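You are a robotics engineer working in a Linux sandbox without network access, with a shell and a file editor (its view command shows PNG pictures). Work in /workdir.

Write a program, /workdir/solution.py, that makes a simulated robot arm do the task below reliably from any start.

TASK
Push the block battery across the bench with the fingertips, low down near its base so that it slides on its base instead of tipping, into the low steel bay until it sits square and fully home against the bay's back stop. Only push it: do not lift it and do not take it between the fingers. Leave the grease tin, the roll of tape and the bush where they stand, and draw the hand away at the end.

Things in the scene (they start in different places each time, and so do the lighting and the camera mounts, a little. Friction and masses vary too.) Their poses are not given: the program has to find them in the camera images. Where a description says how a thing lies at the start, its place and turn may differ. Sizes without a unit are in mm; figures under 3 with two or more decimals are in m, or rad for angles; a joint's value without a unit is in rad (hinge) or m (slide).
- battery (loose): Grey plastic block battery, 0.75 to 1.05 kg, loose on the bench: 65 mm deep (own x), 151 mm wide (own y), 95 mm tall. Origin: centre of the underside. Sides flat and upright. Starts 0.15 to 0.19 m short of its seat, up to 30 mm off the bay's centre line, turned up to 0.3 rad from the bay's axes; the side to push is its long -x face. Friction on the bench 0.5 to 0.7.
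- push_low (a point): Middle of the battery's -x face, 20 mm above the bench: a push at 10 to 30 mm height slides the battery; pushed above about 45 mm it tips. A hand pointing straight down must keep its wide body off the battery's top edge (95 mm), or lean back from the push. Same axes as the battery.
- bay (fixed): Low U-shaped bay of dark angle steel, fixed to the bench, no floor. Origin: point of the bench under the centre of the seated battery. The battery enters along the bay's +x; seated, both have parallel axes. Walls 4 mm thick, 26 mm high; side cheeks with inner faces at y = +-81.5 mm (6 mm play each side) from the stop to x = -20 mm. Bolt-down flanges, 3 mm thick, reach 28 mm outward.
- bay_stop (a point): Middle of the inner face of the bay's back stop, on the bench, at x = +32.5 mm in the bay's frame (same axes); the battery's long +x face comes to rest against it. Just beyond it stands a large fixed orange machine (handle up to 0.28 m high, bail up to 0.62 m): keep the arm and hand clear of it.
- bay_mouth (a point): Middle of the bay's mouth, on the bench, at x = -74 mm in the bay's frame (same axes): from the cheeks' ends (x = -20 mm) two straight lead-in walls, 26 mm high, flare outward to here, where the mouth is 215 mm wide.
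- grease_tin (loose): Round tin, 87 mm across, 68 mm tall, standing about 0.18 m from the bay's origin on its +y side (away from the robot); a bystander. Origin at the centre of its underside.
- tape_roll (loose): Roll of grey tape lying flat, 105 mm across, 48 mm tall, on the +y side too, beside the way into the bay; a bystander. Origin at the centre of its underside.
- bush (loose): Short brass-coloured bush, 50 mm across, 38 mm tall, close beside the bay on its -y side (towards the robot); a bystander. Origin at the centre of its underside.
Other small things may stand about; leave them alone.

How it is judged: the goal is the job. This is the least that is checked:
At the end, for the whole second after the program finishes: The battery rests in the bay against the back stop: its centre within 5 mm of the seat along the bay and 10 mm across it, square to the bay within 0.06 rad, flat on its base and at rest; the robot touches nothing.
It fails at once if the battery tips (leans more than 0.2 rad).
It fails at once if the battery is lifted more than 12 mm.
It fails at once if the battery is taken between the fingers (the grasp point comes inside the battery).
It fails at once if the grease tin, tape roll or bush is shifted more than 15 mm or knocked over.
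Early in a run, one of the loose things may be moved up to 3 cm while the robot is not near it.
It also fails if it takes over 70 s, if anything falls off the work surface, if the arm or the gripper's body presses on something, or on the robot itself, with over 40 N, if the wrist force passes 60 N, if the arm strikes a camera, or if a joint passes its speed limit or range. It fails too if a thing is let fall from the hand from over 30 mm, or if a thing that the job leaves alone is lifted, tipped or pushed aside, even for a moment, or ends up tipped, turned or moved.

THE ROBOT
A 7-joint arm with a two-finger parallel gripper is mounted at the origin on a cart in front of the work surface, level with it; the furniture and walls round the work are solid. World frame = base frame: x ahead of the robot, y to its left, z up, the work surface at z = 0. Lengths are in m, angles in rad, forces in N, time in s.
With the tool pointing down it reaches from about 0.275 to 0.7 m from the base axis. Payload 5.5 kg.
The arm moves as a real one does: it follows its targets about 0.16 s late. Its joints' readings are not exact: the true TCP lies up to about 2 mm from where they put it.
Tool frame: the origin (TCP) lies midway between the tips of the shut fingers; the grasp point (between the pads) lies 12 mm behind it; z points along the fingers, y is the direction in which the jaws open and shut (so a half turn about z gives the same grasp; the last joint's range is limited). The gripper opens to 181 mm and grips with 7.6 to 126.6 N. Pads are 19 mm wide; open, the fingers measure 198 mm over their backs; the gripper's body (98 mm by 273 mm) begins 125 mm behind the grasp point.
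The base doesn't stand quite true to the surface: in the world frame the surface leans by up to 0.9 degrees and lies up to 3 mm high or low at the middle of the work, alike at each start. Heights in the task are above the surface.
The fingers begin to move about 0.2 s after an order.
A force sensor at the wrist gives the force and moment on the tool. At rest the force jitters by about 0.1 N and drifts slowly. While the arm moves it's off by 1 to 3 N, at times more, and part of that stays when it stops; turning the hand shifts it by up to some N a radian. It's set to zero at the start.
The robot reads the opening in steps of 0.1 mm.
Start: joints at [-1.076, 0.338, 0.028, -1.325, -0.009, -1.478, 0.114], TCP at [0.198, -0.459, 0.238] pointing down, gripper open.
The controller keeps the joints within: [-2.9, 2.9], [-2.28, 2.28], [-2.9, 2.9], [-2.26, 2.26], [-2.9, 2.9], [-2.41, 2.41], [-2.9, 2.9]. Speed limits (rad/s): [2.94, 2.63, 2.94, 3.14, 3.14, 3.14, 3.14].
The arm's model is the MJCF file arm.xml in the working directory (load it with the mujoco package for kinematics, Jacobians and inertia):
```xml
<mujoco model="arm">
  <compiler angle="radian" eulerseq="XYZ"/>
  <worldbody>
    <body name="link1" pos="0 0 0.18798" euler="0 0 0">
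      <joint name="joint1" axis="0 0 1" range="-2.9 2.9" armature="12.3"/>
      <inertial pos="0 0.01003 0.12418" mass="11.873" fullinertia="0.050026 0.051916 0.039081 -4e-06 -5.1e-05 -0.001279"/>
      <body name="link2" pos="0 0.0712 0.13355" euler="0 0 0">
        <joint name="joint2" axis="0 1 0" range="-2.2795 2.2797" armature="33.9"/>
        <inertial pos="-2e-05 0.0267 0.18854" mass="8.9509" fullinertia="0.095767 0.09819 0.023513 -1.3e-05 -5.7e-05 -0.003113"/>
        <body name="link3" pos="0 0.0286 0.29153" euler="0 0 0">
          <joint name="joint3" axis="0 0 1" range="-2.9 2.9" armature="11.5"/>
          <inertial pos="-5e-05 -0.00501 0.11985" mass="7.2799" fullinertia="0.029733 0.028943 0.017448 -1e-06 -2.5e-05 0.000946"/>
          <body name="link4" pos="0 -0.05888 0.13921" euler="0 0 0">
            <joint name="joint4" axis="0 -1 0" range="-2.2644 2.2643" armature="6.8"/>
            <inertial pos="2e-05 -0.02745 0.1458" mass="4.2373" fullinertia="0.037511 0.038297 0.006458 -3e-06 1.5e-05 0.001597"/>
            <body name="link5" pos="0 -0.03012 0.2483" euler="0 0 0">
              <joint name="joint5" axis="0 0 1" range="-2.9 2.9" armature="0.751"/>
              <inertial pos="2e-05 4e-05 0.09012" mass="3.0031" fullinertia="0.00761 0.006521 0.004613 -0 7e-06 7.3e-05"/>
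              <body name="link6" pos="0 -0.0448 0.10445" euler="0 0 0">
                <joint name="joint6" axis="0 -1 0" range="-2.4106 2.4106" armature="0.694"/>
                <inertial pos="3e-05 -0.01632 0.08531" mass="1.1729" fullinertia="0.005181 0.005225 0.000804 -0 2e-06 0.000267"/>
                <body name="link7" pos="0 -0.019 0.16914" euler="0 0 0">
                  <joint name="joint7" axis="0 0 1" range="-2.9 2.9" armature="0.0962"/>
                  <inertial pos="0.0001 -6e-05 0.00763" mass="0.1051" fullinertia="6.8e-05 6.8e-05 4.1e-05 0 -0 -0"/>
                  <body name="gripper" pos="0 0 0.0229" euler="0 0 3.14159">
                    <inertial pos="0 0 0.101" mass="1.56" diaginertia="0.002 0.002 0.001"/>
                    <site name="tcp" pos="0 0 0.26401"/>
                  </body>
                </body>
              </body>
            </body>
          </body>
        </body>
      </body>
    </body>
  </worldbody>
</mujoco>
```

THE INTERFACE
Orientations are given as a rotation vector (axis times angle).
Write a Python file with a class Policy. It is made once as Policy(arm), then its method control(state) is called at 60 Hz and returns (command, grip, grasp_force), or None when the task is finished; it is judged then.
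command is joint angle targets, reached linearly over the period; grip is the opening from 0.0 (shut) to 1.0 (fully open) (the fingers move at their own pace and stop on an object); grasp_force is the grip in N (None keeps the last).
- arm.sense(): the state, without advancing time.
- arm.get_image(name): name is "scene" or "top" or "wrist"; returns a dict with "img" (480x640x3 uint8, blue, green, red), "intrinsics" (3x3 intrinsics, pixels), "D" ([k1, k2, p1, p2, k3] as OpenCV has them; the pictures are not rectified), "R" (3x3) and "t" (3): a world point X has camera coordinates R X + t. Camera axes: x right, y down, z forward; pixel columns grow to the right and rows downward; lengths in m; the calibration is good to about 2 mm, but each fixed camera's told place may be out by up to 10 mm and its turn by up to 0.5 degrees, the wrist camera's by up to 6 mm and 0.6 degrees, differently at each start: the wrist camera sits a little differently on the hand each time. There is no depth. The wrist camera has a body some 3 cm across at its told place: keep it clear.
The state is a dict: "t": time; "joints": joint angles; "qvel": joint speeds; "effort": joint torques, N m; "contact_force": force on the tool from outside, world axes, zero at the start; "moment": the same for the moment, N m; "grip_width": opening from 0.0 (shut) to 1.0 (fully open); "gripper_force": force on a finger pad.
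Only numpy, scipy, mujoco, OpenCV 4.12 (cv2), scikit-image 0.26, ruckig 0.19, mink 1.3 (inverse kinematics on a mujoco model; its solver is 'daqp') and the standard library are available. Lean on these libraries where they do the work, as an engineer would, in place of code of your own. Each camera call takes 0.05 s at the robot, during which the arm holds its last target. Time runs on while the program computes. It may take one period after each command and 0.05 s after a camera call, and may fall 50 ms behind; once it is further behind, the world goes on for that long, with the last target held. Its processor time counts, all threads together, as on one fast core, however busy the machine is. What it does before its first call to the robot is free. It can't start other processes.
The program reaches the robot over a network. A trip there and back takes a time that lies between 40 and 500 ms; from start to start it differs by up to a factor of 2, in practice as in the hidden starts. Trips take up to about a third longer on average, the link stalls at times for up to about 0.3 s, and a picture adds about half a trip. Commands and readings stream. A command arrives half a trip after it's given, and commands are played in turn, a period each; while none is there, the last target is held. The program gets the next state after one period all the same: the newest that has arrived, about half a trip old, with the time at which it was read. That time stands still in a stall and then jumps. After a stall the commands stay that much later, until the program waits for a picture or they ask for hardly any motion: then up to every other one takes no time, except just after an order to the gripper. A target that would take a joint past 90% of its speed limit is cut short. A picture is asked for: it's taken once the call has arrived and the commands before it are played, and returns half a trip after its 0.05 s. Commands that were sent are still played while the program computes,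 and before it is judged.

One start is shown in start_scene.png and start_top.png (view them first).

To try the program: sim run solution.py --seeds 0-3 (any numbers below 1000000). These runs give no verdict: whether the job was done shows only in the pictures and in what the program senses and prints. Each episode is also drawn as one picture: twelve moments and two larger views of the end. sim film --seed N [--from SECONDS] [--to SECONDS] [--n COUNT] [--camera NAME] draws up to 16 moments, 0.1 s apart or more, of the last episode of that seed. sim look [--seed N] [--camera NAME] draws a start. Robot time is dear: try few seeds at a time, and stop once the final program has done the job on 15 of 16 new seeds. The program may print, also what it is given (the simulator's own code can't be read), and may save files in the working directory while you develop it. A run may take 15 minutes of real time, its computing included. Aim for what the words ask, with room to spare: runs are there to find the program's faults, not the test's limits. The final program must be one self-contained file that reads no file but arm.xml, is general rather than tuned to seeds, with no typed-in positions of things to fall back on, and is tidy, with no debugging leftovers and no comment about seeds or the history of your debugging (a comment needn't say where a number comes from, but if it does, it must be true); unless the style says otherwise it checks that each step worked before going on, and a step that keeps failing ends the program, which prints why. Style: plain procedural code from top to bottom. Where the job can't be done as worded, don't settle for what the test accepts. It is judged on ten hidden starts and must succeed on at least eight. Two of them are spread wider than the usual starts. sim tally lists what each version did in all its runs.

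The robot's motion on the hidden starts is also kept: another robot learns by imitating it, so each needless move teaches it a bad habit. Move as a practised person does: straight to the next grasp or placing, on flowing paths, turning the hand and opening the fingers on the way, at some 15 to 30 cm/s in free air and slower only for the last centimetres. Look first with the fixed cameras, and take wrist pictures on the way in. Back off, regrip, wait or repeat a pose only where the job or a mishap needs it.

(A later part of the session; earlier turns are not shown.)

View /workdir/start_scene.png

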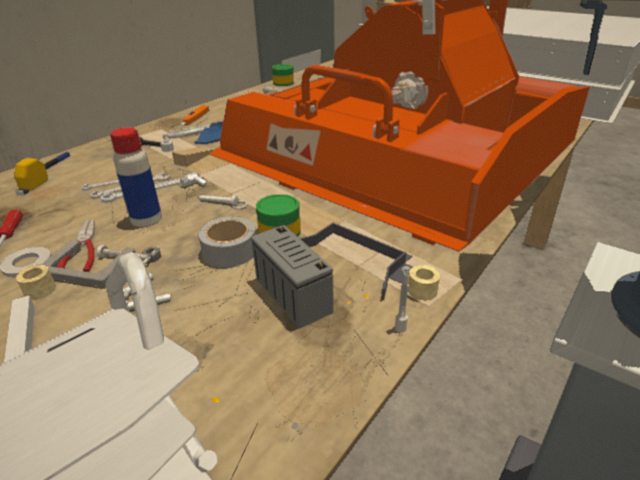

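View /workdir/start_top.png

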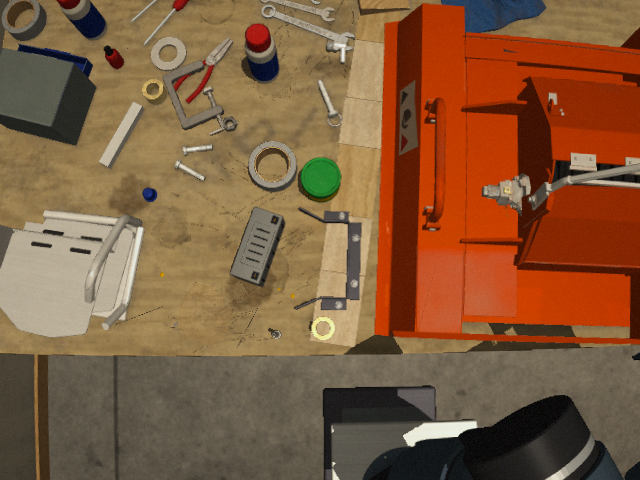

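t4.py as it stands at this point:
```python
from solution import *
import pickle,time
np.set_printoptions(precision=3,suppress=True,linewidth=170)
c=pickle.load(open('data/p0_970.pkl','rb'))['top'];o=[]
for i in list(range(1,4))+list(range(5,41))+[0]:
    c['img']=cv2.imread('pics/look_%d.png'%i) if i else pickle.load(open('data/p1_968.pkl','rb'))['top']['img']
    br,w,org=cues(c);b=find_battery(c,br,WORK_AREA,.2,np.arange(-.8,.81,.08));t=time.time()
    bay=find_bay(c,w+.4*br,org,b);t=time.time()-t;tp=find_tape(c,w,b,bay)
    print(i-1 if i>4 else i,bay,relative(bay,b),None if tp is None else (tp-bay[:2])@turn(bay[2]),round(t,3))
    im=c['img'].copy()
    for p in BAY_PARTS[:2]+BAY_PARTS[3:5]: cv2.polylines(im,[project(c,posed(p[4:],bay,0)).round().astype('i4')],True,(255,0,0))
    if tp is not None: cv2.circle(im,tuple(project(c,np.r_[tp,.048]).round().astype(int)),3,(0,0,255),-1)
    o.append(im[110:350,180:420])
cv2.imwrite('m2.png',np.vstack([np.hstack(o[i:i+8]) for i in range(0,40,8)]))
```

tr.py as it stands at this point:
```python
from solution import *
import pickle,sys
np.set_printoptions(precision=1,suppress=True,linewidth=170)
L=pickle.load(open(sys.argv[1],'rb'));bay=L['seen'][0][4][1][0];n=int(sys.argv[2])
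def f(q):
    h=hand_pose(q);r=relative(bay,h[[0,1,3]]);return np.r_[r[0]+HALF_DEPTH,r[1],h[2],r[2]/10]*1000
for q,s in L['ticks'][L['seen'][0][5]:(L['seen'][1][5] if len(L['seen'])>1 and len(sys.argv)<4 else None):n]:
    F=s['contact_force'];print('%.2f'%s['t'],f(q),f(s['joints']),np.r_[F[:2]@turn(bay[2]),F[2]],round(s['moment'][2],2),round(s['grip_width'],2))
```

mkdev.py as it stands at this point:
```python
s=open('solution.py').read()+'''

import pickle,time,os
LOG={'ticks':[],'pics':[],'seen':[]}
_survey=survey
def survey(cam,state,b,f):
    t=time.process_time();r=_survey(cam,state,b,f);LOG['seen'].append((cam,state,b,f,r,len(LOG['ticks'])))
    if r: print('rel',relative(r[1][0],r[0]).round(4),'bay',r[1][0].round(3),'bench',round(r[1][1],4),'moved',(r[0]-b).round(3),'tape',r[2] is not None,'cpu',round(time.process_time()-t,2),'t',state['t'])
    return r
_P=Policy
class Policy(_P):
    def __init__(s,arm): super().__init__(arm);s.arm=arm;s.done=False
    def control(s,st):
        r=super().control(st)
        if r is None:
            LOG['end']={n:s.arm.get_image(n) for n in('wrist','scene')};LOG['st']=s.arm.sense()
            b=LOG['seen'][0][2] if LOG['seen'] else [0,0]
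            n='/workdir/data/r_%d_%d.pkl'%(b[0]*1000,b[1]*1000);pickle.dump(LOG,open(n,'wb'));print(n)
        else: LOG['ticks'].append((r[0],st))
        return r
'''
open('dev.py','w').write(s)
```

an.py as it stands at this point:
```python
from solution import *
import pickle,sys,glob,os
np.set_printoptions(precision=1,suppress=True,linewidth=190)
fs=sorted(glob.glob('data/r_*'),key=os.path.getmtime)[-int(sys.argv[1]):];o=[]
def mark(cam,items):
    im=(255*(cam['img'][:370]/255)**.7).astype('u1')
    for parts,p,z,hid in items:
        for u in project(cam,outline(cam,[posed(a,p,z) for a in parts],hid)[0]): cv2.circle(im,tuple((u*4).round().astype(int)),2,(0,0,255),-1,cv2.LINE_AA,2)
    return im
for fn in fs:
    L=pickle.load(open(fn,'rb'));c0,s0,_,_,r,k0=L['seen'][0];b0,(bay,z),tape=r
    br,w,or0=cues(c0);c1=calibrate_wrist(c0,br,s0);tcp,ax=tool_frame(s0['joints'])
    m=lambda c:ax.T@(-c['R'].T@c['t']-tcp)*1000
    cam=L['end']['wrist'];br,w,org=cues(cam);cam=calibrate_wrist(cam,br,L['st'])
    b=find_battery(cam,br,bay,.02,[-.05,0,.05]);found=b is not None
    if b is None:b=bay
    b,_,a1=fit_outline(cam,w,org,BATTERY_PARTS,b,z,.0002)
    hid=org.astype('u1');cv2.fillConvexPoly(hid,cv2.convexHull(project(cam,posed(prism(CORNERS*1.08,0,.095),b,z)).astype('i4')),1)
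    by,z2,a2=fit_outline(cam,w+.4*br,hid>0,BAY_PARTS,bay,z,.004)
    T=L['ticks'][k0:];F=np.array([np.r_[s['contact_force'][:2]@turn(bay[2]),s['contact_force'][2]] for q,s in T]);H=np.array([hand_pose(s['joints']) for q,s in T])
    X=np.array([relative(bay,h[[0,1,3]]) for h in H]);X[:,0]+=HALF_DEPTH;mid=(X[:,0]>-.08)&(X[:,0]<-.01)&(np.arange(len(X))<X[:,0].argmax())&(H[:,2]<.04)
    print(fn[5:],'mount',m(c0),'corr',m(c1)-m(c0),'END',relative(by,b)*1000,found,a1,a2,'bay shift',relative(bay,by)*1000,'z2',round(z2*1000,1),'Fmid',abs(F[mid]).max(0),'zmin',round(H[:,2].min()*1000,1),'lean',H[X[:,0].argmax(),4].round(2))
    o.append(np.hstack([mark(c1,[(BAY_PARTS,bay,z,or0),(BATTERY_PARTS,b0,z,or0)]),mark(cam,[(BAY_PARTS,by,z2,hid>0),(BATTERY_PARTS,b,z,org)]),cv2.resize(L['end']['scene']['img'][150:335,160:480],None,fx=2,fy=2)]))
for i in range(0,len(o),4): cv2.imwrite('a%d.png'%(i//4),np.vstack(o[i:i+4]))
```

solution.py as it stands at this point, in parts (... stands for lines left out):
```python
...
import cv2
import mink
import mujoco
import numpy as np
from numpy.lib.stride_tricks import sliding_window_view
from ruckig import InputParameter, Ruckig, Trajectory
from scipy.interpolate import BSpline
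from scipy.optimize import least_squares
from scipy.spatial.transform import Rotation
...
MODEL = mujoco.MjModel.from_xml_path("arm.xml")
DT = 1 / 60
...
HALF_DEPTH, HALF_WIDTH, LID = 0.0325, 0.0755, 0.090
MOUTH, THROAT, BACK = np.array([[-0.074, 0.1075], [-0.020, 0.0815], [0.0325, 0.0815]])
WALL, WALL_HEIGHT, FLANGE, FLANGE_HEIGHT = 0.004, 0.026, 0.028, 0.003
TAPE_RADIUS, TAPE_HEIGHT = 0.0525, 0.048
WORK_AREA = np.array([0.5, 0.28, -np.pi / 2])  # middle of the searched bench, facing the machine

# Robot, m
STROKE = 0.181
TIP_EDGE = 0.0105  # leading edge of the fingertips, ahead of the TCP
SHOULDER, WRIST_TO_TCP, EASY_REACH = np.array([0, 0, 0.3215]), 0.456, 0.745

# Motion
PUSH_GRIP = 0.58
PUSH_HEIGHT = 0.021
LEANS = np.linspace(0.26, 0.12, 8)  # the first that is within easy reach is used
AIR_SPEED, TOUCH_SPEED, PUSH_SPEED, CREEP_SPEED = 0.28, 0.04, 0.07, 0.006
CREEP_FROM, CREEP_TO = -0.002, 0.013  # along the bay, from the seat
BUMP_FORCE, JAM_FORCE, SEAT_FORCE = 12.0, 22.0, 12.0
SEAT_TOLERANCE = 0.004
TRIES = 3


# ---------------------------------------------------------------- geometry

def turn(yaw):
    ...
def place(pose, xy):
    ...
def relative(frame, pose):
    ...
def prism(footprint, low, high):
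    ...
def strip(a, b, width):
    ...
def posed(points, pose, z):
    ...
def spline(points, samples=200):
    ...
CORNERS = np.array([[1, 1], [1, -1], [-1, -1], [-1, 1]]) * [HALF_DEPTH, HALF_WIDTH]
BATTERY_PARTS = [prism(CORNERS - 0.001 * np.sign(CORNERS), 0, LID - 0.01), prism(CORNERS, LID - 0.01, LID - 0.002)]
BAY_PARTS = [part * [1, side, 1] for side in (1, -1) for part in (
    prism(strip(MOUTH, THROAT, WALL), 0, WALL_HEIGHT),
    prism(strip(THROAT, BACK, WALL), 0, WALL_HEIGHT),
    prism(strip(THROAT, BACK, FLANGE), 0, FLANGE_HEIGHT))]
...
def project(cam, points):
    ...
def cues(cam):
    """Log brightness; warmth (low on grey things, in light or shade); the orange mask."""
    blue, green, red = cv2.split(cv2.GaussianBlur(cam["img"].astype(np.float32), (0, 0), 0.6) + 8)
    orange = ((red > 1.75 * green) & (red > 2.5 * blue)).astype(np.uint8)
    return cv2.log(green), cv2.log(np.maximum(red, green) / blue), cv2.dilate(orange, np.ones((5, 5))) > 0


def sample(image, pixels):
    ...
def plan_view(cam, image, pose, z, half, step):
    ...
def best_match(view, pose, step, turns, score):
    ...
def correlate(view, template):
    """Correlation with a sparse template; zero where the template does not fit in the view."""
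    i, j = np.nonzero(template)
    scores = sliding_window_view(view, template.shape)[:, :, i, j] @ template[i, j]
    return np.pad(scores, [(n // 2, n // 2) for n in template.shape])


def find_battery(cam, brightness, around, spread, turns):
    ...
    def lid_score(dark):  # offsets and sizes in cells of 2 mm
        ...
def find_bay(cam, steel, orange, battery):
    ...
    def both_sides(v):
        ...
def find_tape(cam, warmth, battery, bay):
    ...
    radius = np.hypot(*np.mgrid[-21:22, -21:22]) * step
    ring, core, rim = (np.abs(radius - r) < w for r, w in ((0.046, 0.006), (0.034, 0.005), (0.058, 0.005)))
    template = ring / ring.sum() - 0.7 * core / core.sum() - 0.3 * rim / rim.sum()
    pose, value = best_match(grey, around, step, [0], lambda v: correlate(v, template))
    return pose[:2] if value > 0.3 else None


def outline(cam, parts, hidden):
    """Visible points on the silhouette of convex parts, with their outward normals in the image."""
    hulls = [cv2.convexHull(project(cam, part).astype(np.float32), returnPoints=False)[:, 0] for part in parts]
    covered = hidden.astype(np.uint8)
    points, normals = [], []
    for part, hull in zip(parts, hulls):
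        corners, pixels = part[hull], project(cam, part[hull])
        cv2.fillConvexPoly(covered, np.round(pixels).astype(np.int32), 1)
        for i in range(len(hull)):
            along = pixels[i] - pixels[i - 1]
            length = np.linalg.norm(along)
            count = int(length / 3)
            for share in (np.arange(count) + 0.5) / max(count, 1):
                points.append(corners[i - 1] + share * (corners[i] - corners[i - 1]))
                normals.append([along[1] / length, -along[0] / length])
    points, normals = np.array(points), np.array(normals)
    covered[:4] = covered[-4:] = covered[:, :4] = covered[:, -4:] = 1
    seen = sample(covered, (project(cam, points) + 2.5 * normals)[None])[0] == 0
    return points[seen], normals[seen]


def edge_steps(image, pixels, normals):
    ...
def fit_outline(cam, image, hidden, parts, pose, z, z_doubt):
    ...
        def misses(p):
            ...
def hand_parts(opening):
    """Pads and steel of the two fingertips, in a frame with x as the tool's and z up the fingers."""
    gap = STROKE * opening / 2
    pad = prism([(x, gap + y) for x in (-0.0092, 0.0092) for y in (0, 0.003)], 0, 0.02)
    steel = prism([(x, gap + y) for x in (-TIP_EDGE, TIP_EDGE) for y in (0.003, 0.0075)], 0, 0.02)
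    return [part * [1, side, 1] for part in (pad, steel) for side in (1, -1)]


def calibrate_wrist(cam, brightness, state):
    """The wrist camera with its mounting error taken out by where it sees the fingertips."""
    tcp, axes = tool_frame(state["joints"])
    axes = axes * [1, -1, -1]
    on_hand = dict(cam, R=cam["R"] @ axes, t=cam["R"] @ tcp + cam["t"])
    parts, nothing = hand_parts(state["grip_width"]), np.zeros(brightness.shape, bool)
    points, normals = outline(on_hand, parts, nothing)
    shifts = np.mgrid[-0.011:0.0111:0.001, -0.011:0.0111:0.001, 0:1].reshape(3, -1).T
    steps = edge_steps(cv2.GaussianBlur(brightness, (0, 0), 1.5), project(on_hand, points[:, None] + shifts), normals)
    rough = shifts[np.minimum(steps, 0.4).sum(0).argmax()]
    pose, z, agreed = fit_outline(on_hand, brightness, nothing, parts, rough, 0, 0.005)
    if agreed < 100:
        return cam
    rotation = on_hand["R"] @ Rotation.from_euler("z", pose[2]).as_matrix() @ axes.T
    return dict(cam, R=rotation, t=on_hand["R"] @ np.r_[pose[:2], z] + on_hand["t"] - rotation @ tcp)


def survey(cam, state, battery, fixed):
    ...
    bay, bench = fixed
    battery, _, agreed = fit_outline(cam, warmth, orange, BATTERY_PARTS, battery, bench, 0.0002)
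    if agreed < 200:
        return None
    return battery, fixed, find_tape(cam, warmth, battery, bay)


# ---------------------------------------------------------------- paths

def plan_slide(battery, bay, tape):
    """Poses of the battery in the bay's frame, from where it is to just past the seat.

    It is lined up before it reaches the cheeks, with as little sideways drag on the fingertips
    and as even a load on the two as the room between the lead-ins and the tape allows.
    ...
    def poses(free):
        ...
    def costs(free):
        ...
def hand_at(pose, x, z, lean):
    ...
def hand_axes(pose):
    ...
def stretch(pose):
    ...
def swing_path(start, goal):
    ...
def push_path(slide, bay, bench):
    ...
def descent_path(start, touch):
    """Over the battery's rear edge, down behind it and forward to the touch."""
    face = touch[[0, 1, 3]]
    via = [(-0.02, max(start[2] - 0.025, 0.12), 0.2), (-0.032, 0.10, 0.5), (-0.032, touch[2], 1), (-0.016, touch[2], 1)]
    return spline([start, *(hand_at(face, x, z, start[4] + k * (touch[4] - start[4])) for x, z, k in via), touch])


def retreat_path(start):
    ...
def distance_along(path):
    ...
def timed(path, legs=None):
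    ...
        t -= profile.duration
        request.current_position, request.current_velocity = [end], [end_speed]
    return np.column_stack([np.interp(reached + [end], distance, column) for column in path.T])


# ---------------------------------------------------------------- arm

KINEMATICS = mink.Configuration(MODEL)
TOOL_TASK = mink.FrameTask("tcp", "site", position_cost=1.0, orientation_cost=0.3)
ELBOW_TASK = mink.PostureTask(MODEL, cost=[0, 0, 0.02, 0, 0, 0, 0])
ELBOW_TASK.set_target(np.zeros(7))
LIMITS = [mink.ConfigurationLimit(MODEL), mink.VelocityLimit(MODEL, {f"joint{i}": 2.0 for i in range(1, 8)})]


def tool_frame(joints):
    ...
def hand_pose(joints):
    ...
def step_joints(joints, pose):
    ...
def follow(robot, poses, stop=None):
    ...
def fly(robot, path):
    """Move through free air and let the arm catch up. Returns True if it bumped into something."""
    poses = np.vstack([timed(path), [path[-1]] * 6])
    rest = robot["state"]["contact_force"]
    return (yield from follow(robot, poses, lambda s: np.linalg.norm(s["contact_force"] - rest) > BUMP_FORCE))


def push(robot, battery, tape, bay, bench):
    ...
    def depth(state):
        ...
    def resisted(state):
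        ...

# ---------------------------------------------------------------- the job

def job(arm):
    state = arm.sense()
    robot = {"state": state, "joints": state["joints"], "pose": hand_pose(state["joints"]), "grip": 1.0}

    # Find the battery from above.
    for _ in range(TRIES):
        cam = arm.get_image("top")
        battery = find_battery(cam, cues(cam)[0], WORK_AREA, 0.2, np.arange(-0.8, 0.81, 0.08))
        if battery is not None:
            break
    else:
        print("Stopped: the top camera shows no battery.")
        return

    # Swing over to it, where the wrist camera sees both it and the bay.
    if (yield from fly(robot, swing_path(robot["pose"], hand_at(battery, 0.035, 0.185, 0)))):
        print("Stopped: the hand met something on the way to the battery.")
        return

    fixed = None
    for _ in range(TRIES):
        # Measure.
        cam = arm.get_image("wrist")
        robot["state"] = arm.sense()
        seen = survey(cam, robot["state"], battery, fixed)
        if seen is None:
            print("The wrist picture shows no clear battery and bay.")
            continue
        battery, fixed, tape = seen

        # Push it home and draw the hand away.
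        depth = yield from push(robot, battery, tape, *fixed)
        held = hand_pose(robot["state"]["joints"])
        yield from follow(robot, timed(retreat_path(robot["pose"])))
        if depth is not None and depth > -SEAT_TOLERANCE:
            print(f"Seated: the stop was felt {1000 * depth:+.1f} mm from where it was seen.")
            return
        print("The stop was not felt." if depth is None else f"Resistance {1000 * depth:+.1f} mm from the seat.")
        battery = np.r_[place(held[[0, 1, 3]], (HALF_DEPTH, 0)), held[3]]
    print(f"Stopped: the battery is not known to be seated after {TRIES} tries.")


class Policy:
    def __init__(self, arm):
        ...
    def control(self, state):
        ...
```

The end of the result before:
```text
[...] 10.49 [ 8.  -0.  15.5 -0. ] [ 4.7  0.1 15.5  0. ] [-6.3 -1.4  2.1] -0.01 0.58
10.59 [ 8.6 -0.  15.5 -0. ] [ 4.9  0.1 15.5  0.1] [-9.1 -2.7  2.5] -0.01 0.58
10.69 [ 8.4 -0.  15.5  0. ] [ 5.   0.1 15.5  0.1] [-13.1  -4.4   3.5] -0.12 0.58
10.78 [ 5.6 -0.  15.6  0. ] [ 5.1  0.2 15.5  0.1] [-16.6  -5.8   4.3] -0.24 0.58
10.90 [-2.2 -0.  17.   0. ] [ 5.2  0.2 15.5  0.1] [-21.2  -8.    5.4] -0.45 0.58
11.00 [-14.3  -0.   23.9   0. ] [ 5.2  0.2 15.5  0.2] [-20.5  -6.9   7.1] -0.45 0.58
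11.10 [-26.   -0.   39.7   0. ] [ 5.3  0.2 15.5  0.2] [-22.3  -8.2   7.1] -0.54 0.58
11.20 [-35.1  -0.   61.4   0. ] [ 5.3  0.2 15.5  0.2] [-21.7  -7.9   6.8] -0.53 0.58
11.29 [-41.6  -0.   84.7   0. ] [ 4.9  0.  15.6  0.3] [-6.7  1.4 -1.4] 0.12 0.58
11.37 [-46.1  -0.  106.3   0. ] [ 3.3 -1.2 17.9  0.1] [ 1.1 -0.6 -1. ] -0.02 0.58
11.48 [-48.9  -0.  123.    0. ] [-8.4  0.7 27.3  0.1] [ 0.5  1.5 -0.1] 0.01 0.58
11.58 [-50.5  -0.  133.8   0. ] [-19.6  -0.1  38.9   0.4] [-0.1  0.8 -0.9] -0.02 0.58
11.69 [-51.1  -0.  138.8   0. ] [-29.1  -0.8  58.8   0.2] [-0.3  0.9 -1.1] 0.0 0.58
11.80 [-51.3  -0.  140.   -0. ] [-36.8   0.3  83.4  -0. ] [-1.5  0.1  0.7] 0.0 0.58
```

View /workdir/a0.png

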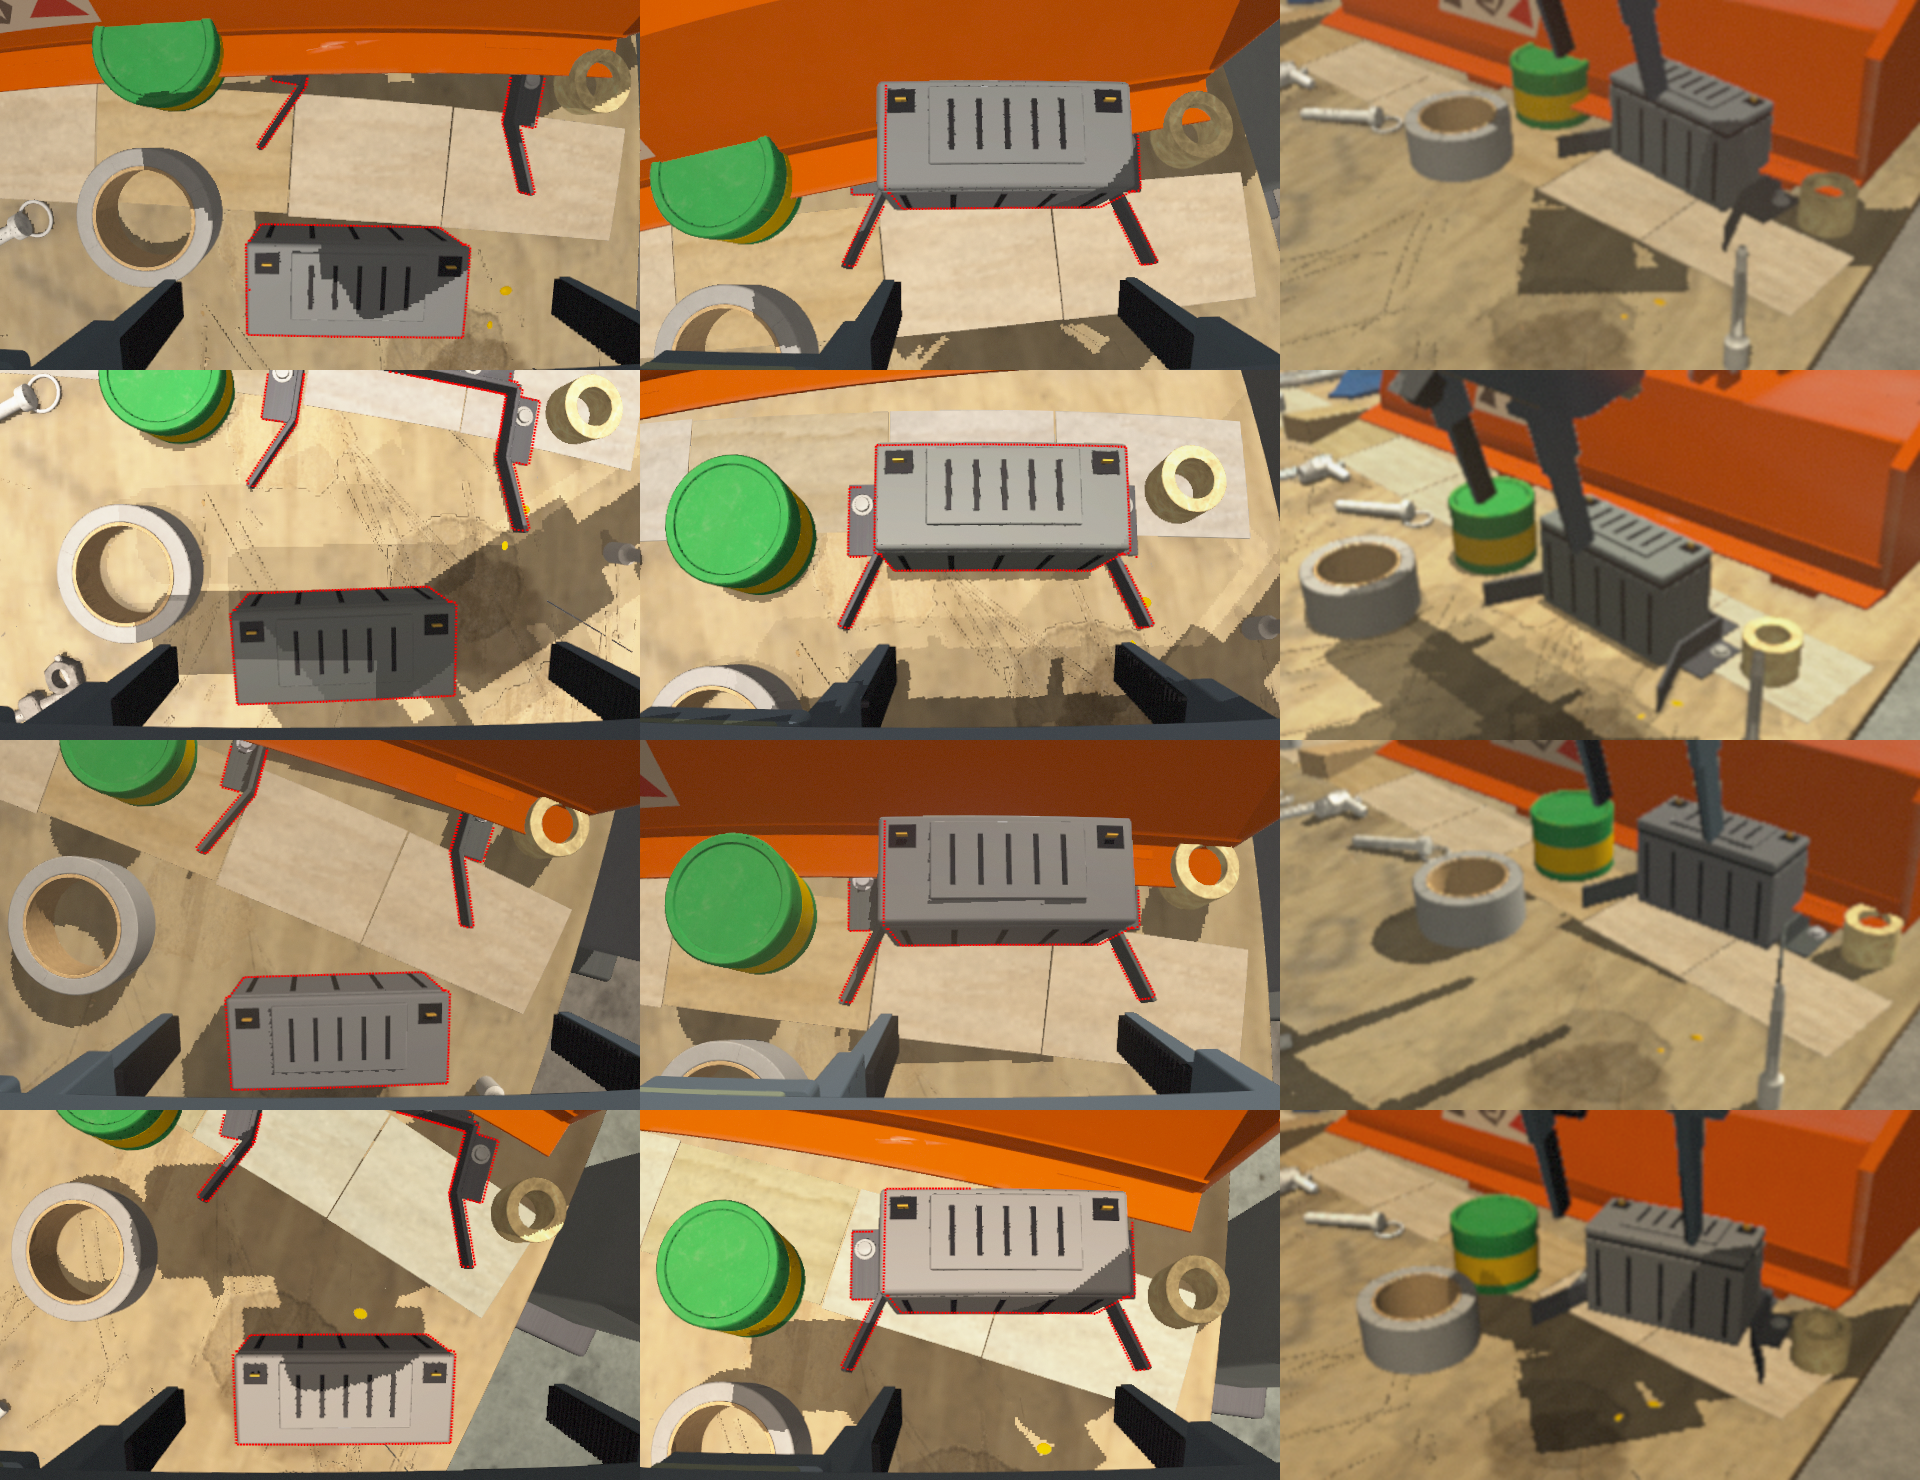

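```bash
cd /workdir; export OMP_NUM_THREADS=1 OPENBLAS_NUM_THREADS=1; python - <<'E'
s=open('solution.py').read()
def rep(a,b):
    global s
    assert a in s,a
    s=s.replace(a,b)
rep("return cv2.log(green),","return cv2.log(red),")
a=s.index("def calibrate_wrist");b=s.index("# ---------------------------------------------------------------- paths")
s=s[:a]+'''def mounting_error(cam, state):
    """Turn and shift from the told wrist camera's coordinates to the true one's, from the fingertips at rest."""
    tcp, axes = tool_frame(state["joints"])
    on_hand = dict(cam, R=cam["R"] @ (axes * [1, -1, -1]), t=cam["R"] @ tcp + cam["t"])
    brightness = cues(cam)[0]
    parts, nothing = hand_parts(state["grip_width"]), np.zeros(brightness.shape, bool)
    points, normals = outline(on_hand, parts, nothing)
    shifts = np.mgrid[-0.011:0.0111:0.001, -0.011:0.0111:0.001, 0:1].reshape(3, -1).T
    steps = edge_steps(cv2.GaussianBlur(brightness, (0, 0), 1.5), project(on_hand, points[:, None] + shifts), normals)
    rough = shifts[np.minimum(steps, 0.4).sum(0).argmax()]
    pose, z, agreed = fit_outline(on_hand, brightness, nothing, parts, rough, 0, 0.005)
    if agreed < 100:
        print("The fingertips are not clear in the wrist picture; the camera's told place is used.")
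        return np.eye(3), np.zeros(3)
    rotation = on_hand["R"] @ Rotation.from_euler("z", pose[2]).as_matrix() @ on_hand["R"].T
    return rotation, on_hand["R"] @ np.r_[pose[:2], z] + on_hand["t"] - rotation @ on_hand["t"]


def corrected(cam, rotation, shift):
    return dict(cam, R=rotation @ cam["R"], t=rotation @ cam["t"] + shift)


def survey(cam, battery, fixed):
    """Battery, (bay, bench height) and tape from a wrist picture, or None. A known bay is kept."""
    brightness, warmth, orange = cues(cam)
    battery = find_battery(cam, brightness, battery, 0.06, np.arange(-0.35, 0.36, 0.05))
    if battery is None:
        return None
    if fixed is None:
        steel = warmth + 0.4 * brightness
        *fixed, agreed = fit_outline(cam, steel, orange, BAY_PARTS, find_bay(cam, steel, orange, battery), 0, 0.004)
        if agreed < 120:
            return None
    bay, bench = fixed
    battery, _, agreed = fit_outline(cam, warmth, orange, BATTERY_PARTS, battery, bench, 0.001)
    if agreed < 150:
        return None
    return battery, fixed, find_tape(cam, warmth, battery, bay)


'''+s[b:]
rep("TIP_EDGE = 0.0105  # leading edge of the fingertips, ahead of the TCP","TIP_EDGE = 0.007  # where the fingertips bear on a face, ahead of the TCP")
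rep("for x in (-TIP_EDGE, TIP_EDGE)","for x in (-0.0105, 0.0105)")
rep("-0.002, 0.013","-0.004, 0.010")
rep("SEAT_TOLERANCE = 0.004","SEAT_TOLERANCE = 0.005")
rep("KINEMATICS = mink","MODEL.jnt_range[3, 1] = -0.25  # the elbow stays bent\nKINEMATICS = mink")
rep("(-0.032, 0.10, 0.5), (-0.032, touch[2], 1)","(-0.03, 0.10, 0.5), (-0.03, touch[2], 1)")
rep("[path[-1]] * 6","[path[-1]] * 8")
a=s.index("    # Find the battery from above");b=s.index("        battery, fixed, tape = seen")
s=s[:a]+'''    # Find the battery and the bay from above.
    for _ in range(TRIES):
        cam = arm.get_image("top")
        brightness, warmth, orange = cues(cam)
        battery = find_battery(cam, brightness, WORK_AREA, 0.2, np.arange(-0.88, 0.89, 0.08))
        if battery is not None:
            break
    else:
        print("Stopped: the top camera shows no battery.")
        return
    bay = find_bay(cam, warmth + 0.4 * brightness, orange, battery)
    mounting = mounting_error(arm.get_image("wrist"), arm.sense())

    # Swing over to where the wrist camera sees both.
    view = hand_at(np.r_[battery[:2], (battery[2] + bay[2]) / 2], 0.018, VIEW_HEIGHT, 0)
    if (yield from fly(robot, swing_path(robot["pose"], view))):
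        print("Stopped: the hand met something on the way to the battery.")
        return

    fixed = None
    for _ in range(TRIES):
        # Measure; if the picture is unclear, look from a little higher.
        seen = survey(corrected(arm.get_image("wrist"), *mounting), battery, fixed)
        if seen is None:
            print("The wrist picture shows no clear battery and bay.")
            yield from fly(robot, np.linspace(robot["pose"], robot["pose"] + [0, 0, 0.03, 0, 0], 2))
            continue
'''+s[b:]
rep("PUSH_GRIP = ","VIEW_HEIGHT = 0.20\nPUSH_GRIP = ")
rep("        depth = yield from push","        robot[\"state\"] = arm.sense()\n        depth = yield from push")
rep("yield from follow(robot, timed(retreat_path(robot[\"pose\"])))","yield from follow(robot, timed(retreat_path(robot[\"pose\"])))")
open('solution.py','w').write(s)
m=open('mkdev.py').read()
m=m.replace("def survey(cam,state,b,f):","_me=mounting_error\ndef mounting_error(c,s):\n    LOG['mount']=_me(c,s);LOG['w0']=(c,s);return LOG['mount']\ndef survey(cam,b,f):\n    state=LOG['ticks'][-1][1]").replace("_survey(cam,state,b,f)","_survey(cam,b,f)")
open('mkdev.py','w').write(m)
m=open('an.py').read()
m=m.replace("c1=calibrate_wrist(c0,br,s0);","c1=c0;").replace("cam=calibrate_wrist(cam,br,L['st'])","cam=corrected(cam,*L['mount'])").replace("'mount',m(c0),'corr',m(c1)-m(c0)","'corr',L['mount'][1]*1000").replace("b,_,a1=fit_outline(cam,w,org,BATTERY_PARTS,b,z,.0002)","bp=b;b,zb,a1=fit_outline(cam,w,org,BATTERY_PARTS,b,z+.003,.003)").replace("(BATTERY_PARTS,b,z,org)","(BATTERY_PARTS,b,zb,org)").replace("found,a1","found,(relative(by,bp)*1000)[1].round(1),a1")
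open('an.py','w').write(m)
from solution import *
import solution as S,pickle,glob
_f=S.fit_outline
def f(*a):
    r=_f(*a);print(r);return r
S.fit_outline=f
for fn in glob.glob('data/p*'):
    d=pickle.load(open(fn,'rb'));print(S.mounting_error(d['wrist'],d['st'])[1])
E
python t4.py | cut -c1-75 | awk 'NR%4==2'; python mkdev.py; for s in 22 23 28 11; do sim run dev.py --seeds $s | grep -v -e drawn -e '^1 run' -e printed; done; python an.py 4
```

View /workdir/a0.png

```text
(array([-0.00299462,  0.00546466,  0.00533579]), np.float64(0.0037564579283788043), np.int64(192))
[-0.0058372   0.00380054 -0.00307694]
(array([-0.0037747 ,  0.00022063,  0.00593345]), np.float64(0.00424164649331855), np.int64(195))
[-0.00063505  0.00467589 -0.0033996 ]
2 [ 0.521  0.128 -1.751] [-0.159  0.017 -0.3  ] [-0.139  0.192] 0.032
6 [ 0.497  0.168 -1.691] [-0.145  0.011 -0.12 ] [-0.151  0.198] 0.025
10 [ 0.494  0.117 -1.751] [-0.158 -0.018  0.18 ] [-0.139  0.189] 0.022
14 [ 0.517  0.134 -1.451] [-0.16   0.007  0.12 ] [-0.139  0.195] 0.019
18 [ 0.516  0.174 -1.791] [-0.143  0.005  0.06 ] [-0.127  0.189] 0.021
22 [ 0.441  0.057 -1.591] [-0.158  0.03   0.18 ] [-0.139  0.183] 0.019
26 [ 0.513  0.098 -1.551] [-0.149  0.003 -0.18 ] [-0.13   0.186] 0.018
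30 [ 0.523  0.105 -1.631] [-0.149  0.021 -0.18 ] [-0.133  0.183] 0.018
34 [ 0.508  0.208 -1.571] [-0.168  0.014  0.24 ] [-0.145  0.183] 0.027
38 [ 0.51   0.067 -1.571] [-0.149 -0.024  0.   ] [-0.139  0.192] 0.027
seed 22: ran (13.47 s, 0.51 s of it while the program computed)
  peaks (forces smoothed over 0.04 s; joint_speed as a share of its limit): {'wrist_N': 27.67, 'joint_speed': 0.31}
    rel [-0.1706  0.0275  0.2076] bay [ 0.489  0.047 -1.548] bench -0.0038 moved [ 0.003  0.006 -0.01 ] tape True cpu 2.43 t 4.3417
    Seated: the stop was felt -0.5 mm from where it was seen.
    /workdir/data/r_510_212.pkl
seed 23: ran (14.09 s, 0.68 s of it while the program computed)
  peaks (forces smoothed over 0.04 s; joint_speed as a share of its limit): {'wrist_N': 26.4, 'joint_speed': 0.35}
    rel [-0.1633  0.0201 -0.1656] bay [ 0.533  0.101 -1.782] bench 0.001 moved [-0.003  0.01   0.023] tape True cpu 1.19 t 4.9083
    Seated: the stop was felt -0.1 mm from where it was seen.
    /workdir/data/r_589_246.pkl
seed 28: ran (13.97 s, 0.78 s of it while the program computed)
  peaks (forces smoothed over 0.04 s; joint_speed as a share of its limit): {'wrist_N': 19.67, 'joint_speed': 0.34}
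    rel [-0.1865 -0.0112  0.2749] bay [ 0.482  0.199 -1.805] bench -0.0024 moved [ 0.003 -0.011  0.04 ] tape True cpu 5.48 t 4.9833
    Seated: the stop was felt -1.8 mm from where it was seen.
    /workdir/data/r_512_394.pkl
seed 11: ran (13.72 s, 0.65 s of it while the program computed)
  peaks (forces smoothed over 0.04 s; joint_speed as a share of its limit): {'wrist_N': 18.34, 'joint_speed': 0.36}
    rel [-0.1832  0.0248 -0.2186] bay [ 0.504  0.153 -1.807] bench -0.0038 moved [0.013 0.004 0.025] tape True cpu 1.93 t 4.7417
    Seated: the stop was felt +0.1 mm from where it was seen.
    /workdir/data/r_557_321.pkl
r_510_212.pkl corr [-0.5  2.1 -0.8] END [ 0.8  5.6 -5.6] True 3.7 132 228 bay shift [ 0.7 -1.7  0.8] z2 -6.9 Fmid [3.1 0.8 3.2] zmin 16.0 lean 0.26
r_589_246.pkl corr [-1.9  3.7 -2.1] END [-0.3 -0.6  5.4] True 0.4 303 285 bay shift [-0.2 -0.4 -3.9] z2 -0.9 Fmid [2.8 0.8 2.7] zmin 18.5 lean 0.12
r_512_394.pkl corr [-3.2 -3.  -1.7] END [ 0.1 -3.3  3. ] True 1.5 441 276 bay shift [ 0.7 -1.5 -7.7] z2 -5.3 Fmid [3.1 0.9 3.2] zmin 16.0 lean 0.14
r_557_321.pkl corr [ 1.9  5.2 -0.3] END [ 0.1 -0.7  4.8] True 1.7 447 348 bay shift [ 1.2 -1.7 -6. ] z2 -5.2 Fmid [2.6 0.7 2. ] zmin 15.3 lean 0.12
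```

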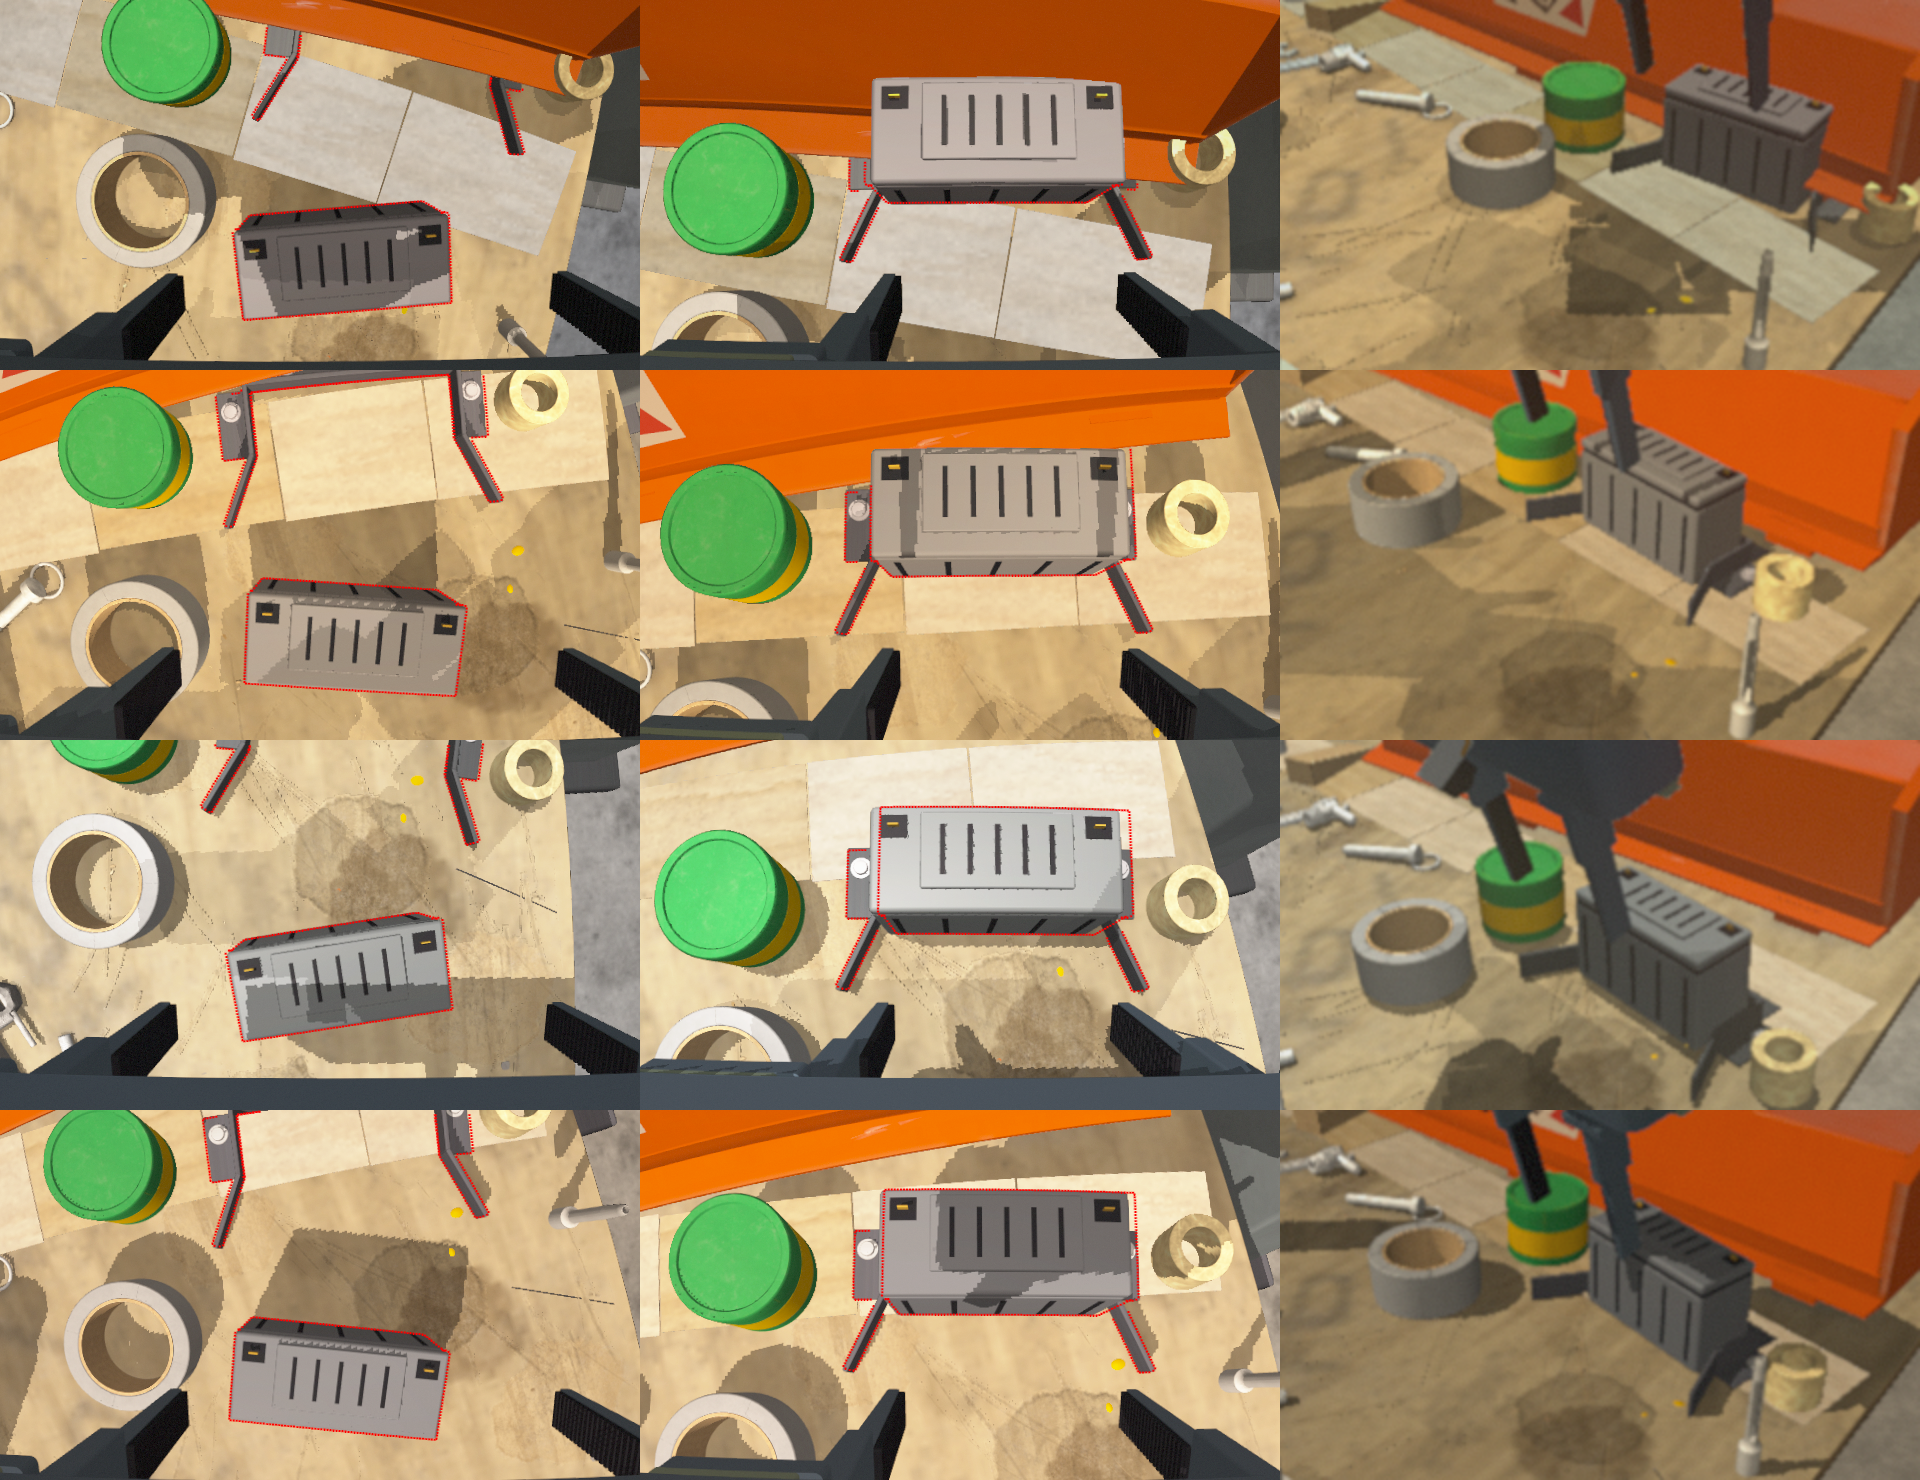

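```bash
cd /workdir; export OMP_NUM_THREADS=1 OPENBLAS_NUM_THREADS=1; python - <<'E'
s=open('solution.py').read()
def rep(a,b):
    global s
    assert a in s,a
    s=s.replace(a,b)
rep('''    i, j = np.nonzero(template)
    scores = sliding_window_view(view, template.shape)[:, :, i, j] @ template[i, j]
''','''    windows = sliding_window_view(view, template.shape)
    scores = sum(windows[:, :, i, j] * template[i, j] for i, j in np.argwhere(template))
''')
rep('''def outline(cam''','''def covered_by(cam, parts):
    """Mask of the pixels that convex parts cover."""
    mask = np.zeros(cam["img"].shape[:2], np.uint8)
    for part in parts:
        cv2.fillConvexPoly(mask, cv2.convexHull(np.round(project(cam, part)).astype(np.int32)), 1)
    return mask


def outline(cam''')
rep('''    hulls = [cv2.convexHull(project(cam, part).astype(np.float32), returnPoints=False)[:, 0] for part in parts]
    covered = hidden.astype(np.uint8)
    points, normals = [], []
    for part, hull in zip(parts, hulls):
        corners, pixels = part[hull], project(cam, part[hull])
        cv2.fillConvexPoly(covered, np.round(pixels).astype(np.int32), 1)
''','''    points, normals = [], []
    for part in parts:
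        hull = cv2.convexHull(project(cam, part).astype(np.float32), returnPoints=False)[:, 0]
        corners, pixels = part[hull], project(cam, part[hull])
''')
rep("    covered[:4] =","    covered = covered_by(cam, parts) | hidden\n    covered[:4] =")
rep('''    battery, _, agreed = fit_outline(cam, warmth, orange, BATTERY_PARTS''','''    walls = cv2.dilate(covered_by(cam, [posed(part, bay, bench) for part in BAY_PARTS]), np.ones((9, 9))) > 0
    battery, _, agreed = fit_outline(cam, warmth, orange | walls, BATTERY_PARTS''')
rep("-0.004, 0.010","-0.005, 0.010")
open('solution.py','w').write(s)
E
python mkdev.py; cp dev.py fault.py; cat >> fault.py <<'E'
_push=push;N=[0]
print({k:v for k,v in os.environ.items() if 'THREAD' in k})
def push(robot,battery,tape,bay,bench):
    if N[0]==0: bay=np.r_[place(bay,(0,-.013)),bay[2]]
    N[0]+=1
    return (yield from _push(robot,battery,tape,bay,bench))
E
sim run fault.py --seeds 3; python tr.py $(ls -t data/r_* | head -1) 6 | sed -n '1,3p;22,70p'
```

```text
seed 3: ran (17.33 s, 1.06 s of it while the program computed)
  peaks (forces smoothed over 0.04 s; joint_speed as a share of its limit): {'wrist_N': 20.14, 'joint_speed': 0.34}
  printed:
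    {'OPENBLAS_NUM_THREADS': '1', 'OPENCV_FOR_THREADS_NUM': '1', 'OMP_NUM_THREADS': '1'}
    rel [-0.1851 -0.0061 -0.1981] bay [ 0.51   0.137 -1.576] bench -0.0023 moved [0.001 0.01  0.037] tape True cpu 0.13 t 5.175
    Resistance -52.6 mm from the seat.
    rel [-0.0266 -0.0074 -0.0023] bay [ 0.51   0.137 -1.576] bench -0.0023 moved [ 0.002 -0.026 -0.003] tape True cpu 0.1 t 10.5583
    Seated: the stop was felt +0.5 mm from where it was seen.
    /workdir/data/r_503_312.pkl
seed 3 drawn, picture: /workdir/pics/film_14_3.png
1 run
5.19 [-124.5   -8.9  200.   -11.5] [-122.6  -13.6  202.   -10.9] [-0.4  0.5 -0.3] -0.0 1.0
5.51 [-125.3   -8.7  199.8  -11.6] [-125.5   -9.5  201.3  -11.3] [ 0.4  0.1 -0.4] 0.0 1.0
5.60 [-129.3   -8.1  198.4  -12. ] [-125.2   -9.2  200.9  -11.4] [ 0.3  0.2 -0.3] 0.0 1.0
7.52 [-154.6   -6.9   18.7  -11.9] [-174.4   -2.6   19.1  -16.9] [-1.5  0.7 -0.6] 0.01 0.58
7.62 [-147.7   -8.1   18.7  -10.3] [-170.2   -3.4   19.   -15.7] [-3.4  0.2  2.4] -0.06 0.58
7.71 [-140.8   -9.2   18.7   -8.9] [-164.8   -4.6   18.6  -14.2] [-3.   0.4  3.2] -0.01 0.58
7.80 [-133.8  -10.1   18.7   -7.6] [-158.6   -6.    18.7  -12.8] [-1.3 -0.1  1. ] -0.01 0.58
7.92 [-126.9  -10.9   18.7   -6.4] [-150.6   -7.6   18.9  -11. ] [-1.6 -0.2 -1. ] -0.01 0.58
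7.99 [-119.9  -11.6   18.7   -5.3] [-145.4   -8.5   18.9   -9.9] [-1.7 -0.6 -1.4] -0.01 0.58
8.12 [-113.   -12.1   18.7   -4.2] [-136.7   -9.7   18.9   -8.2] [-1.2  0.2 -1.1] -0.0 0.58
8.22 [-106.   -12.5   18.7   -3.3] [-129.7  -10.6   18.9   -6.9] [-1.7 -0.5 -1.8] -0.0 0.58
8.30 [-99.  -12.8  18.7  -2.5] [-123.9  -11.1   18.9   -6. ] [-1.8 -0.5 -0.7] -0.0 0.58
8.42 [-92.  -13.   18.7  -1.8] [-115.6  -11.8   18.8   -4.7] [-1.3 -0.1 -1.4] -0.01 0.58
8.51 [-85.  -13.1  18.7  -1.2] [-109.2  -12.2   18.8   -3.8] [-1.7  0.4 -1. ] -0.0 0.58
8.62 [-78.  -13.1  18.7  -0.7] [-101.6  -12.6   18.8   -2.9] [-1.8 -0.2 -0.9] -0.01 0.58
8.72 [-71.  -13.1  18.7  -0.3] [-94.6 -12.8  18.8  -2.1] [-1.8 -0.2 -1.2] -0.01 0.58
8.81 [-64.  -13.   18.7  -0.1] [-88.1 -12.9  18.8  -1.5] [-1.6 -0.2 -0.5] 0.0 0.58
8.92 [-57.  -13.   18.7  -0. ] [-80.6 -12.9  18.8  -1. ] [-1.6  0.  -0.6] 0.0 0.58
9.02 [-50.  -13.   18.7   0. ] [-73.6 -12.9  18.8  -0.5] [-2.   0.3 -0.7] 0.0 0.58
9.12 [-43.  -13.   18.7   0. ] [-66.6 -12.9  18.8  -0.3] [-1.8  0.5 -0.4] -0.0 0.58
9.22 [-36.  -13.   18.7   0. ] [-60.  -12.4  18.8  -0.1] [-7.6  4.7  0.7] 0.34 0.58
9.31 [-29.  -13.   18.7   0. ] [-55.2 -10.5  19.   -0. ] [-12.   11.9  -0.7] 0.79 0.58
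9.42 [-26.8 -13.   18.7   0. ] [-47.3 -10.9  19.4   0. ] [-3.5  1.9  1.2] 0.36 0.58
9.50 [-29.  -13.   18.8   0. ] [-40.  -12.3  19.1   0. ] [-2.6  3.1  3.4] 0.31 0.58
9.61 [-35.9 -13.   19.7   0. ] [-32.4 -12.4  19.   -0. ] [-2.6  2.7  2.2] 0.31 0.58
9.72 [-47.6 -13.   25.3   0. ] [-27.9 -12.9  19.3  -0.2] [-0.9  2.  -0.8] 0.21 0.58
9.80 [-59.7 -13.   39.6   0. ] [-27.9 -12.9  19.3  -0.2] [-0.9  1.2 -0.6] 0.12 0.58
9.92 [-69.3 -13.   60.3  -0. ] [-31.6 -13.2  21.8  -0.2] [ 1.7 -0.4 -0.8] -0.01 0.58
10.02 [-76.3 -13.   83.3  -0. ] [-42.7 -11.2  28.9   0. ] [-0.1  0.3 -1.6] 0.02 0.58
10.12 [-81.  -13.  104.9  -0. ] [-54.4 -11.5  41.2   0.2] [-0.6 -0.6 -0.6] -0.0 0.58
10.22 [-84. -13. 122.  -0.] [-63.6 -12.3  57.8   0.4] [ 0. -0. -1.] 0.01 0.58
10.32 [-85.7 -13.  133.2  -0. ] [-70.8 -12.4  78.    0.4] [ 1.1 -0.4 -0.5] 0.0 0.58
10.42 [-86.5 -13.  138.7  -0. ] [-76.5 -11.8  99.    0.3] [ 0.5 -0.8 -0.6] 0.01 0.58
10.51 [-86.7 -13.  140.   -0. ] [-80.3 -11.6 115.1   0.1] [-0.6 -0.6  1. ] 0.01 0.58
```

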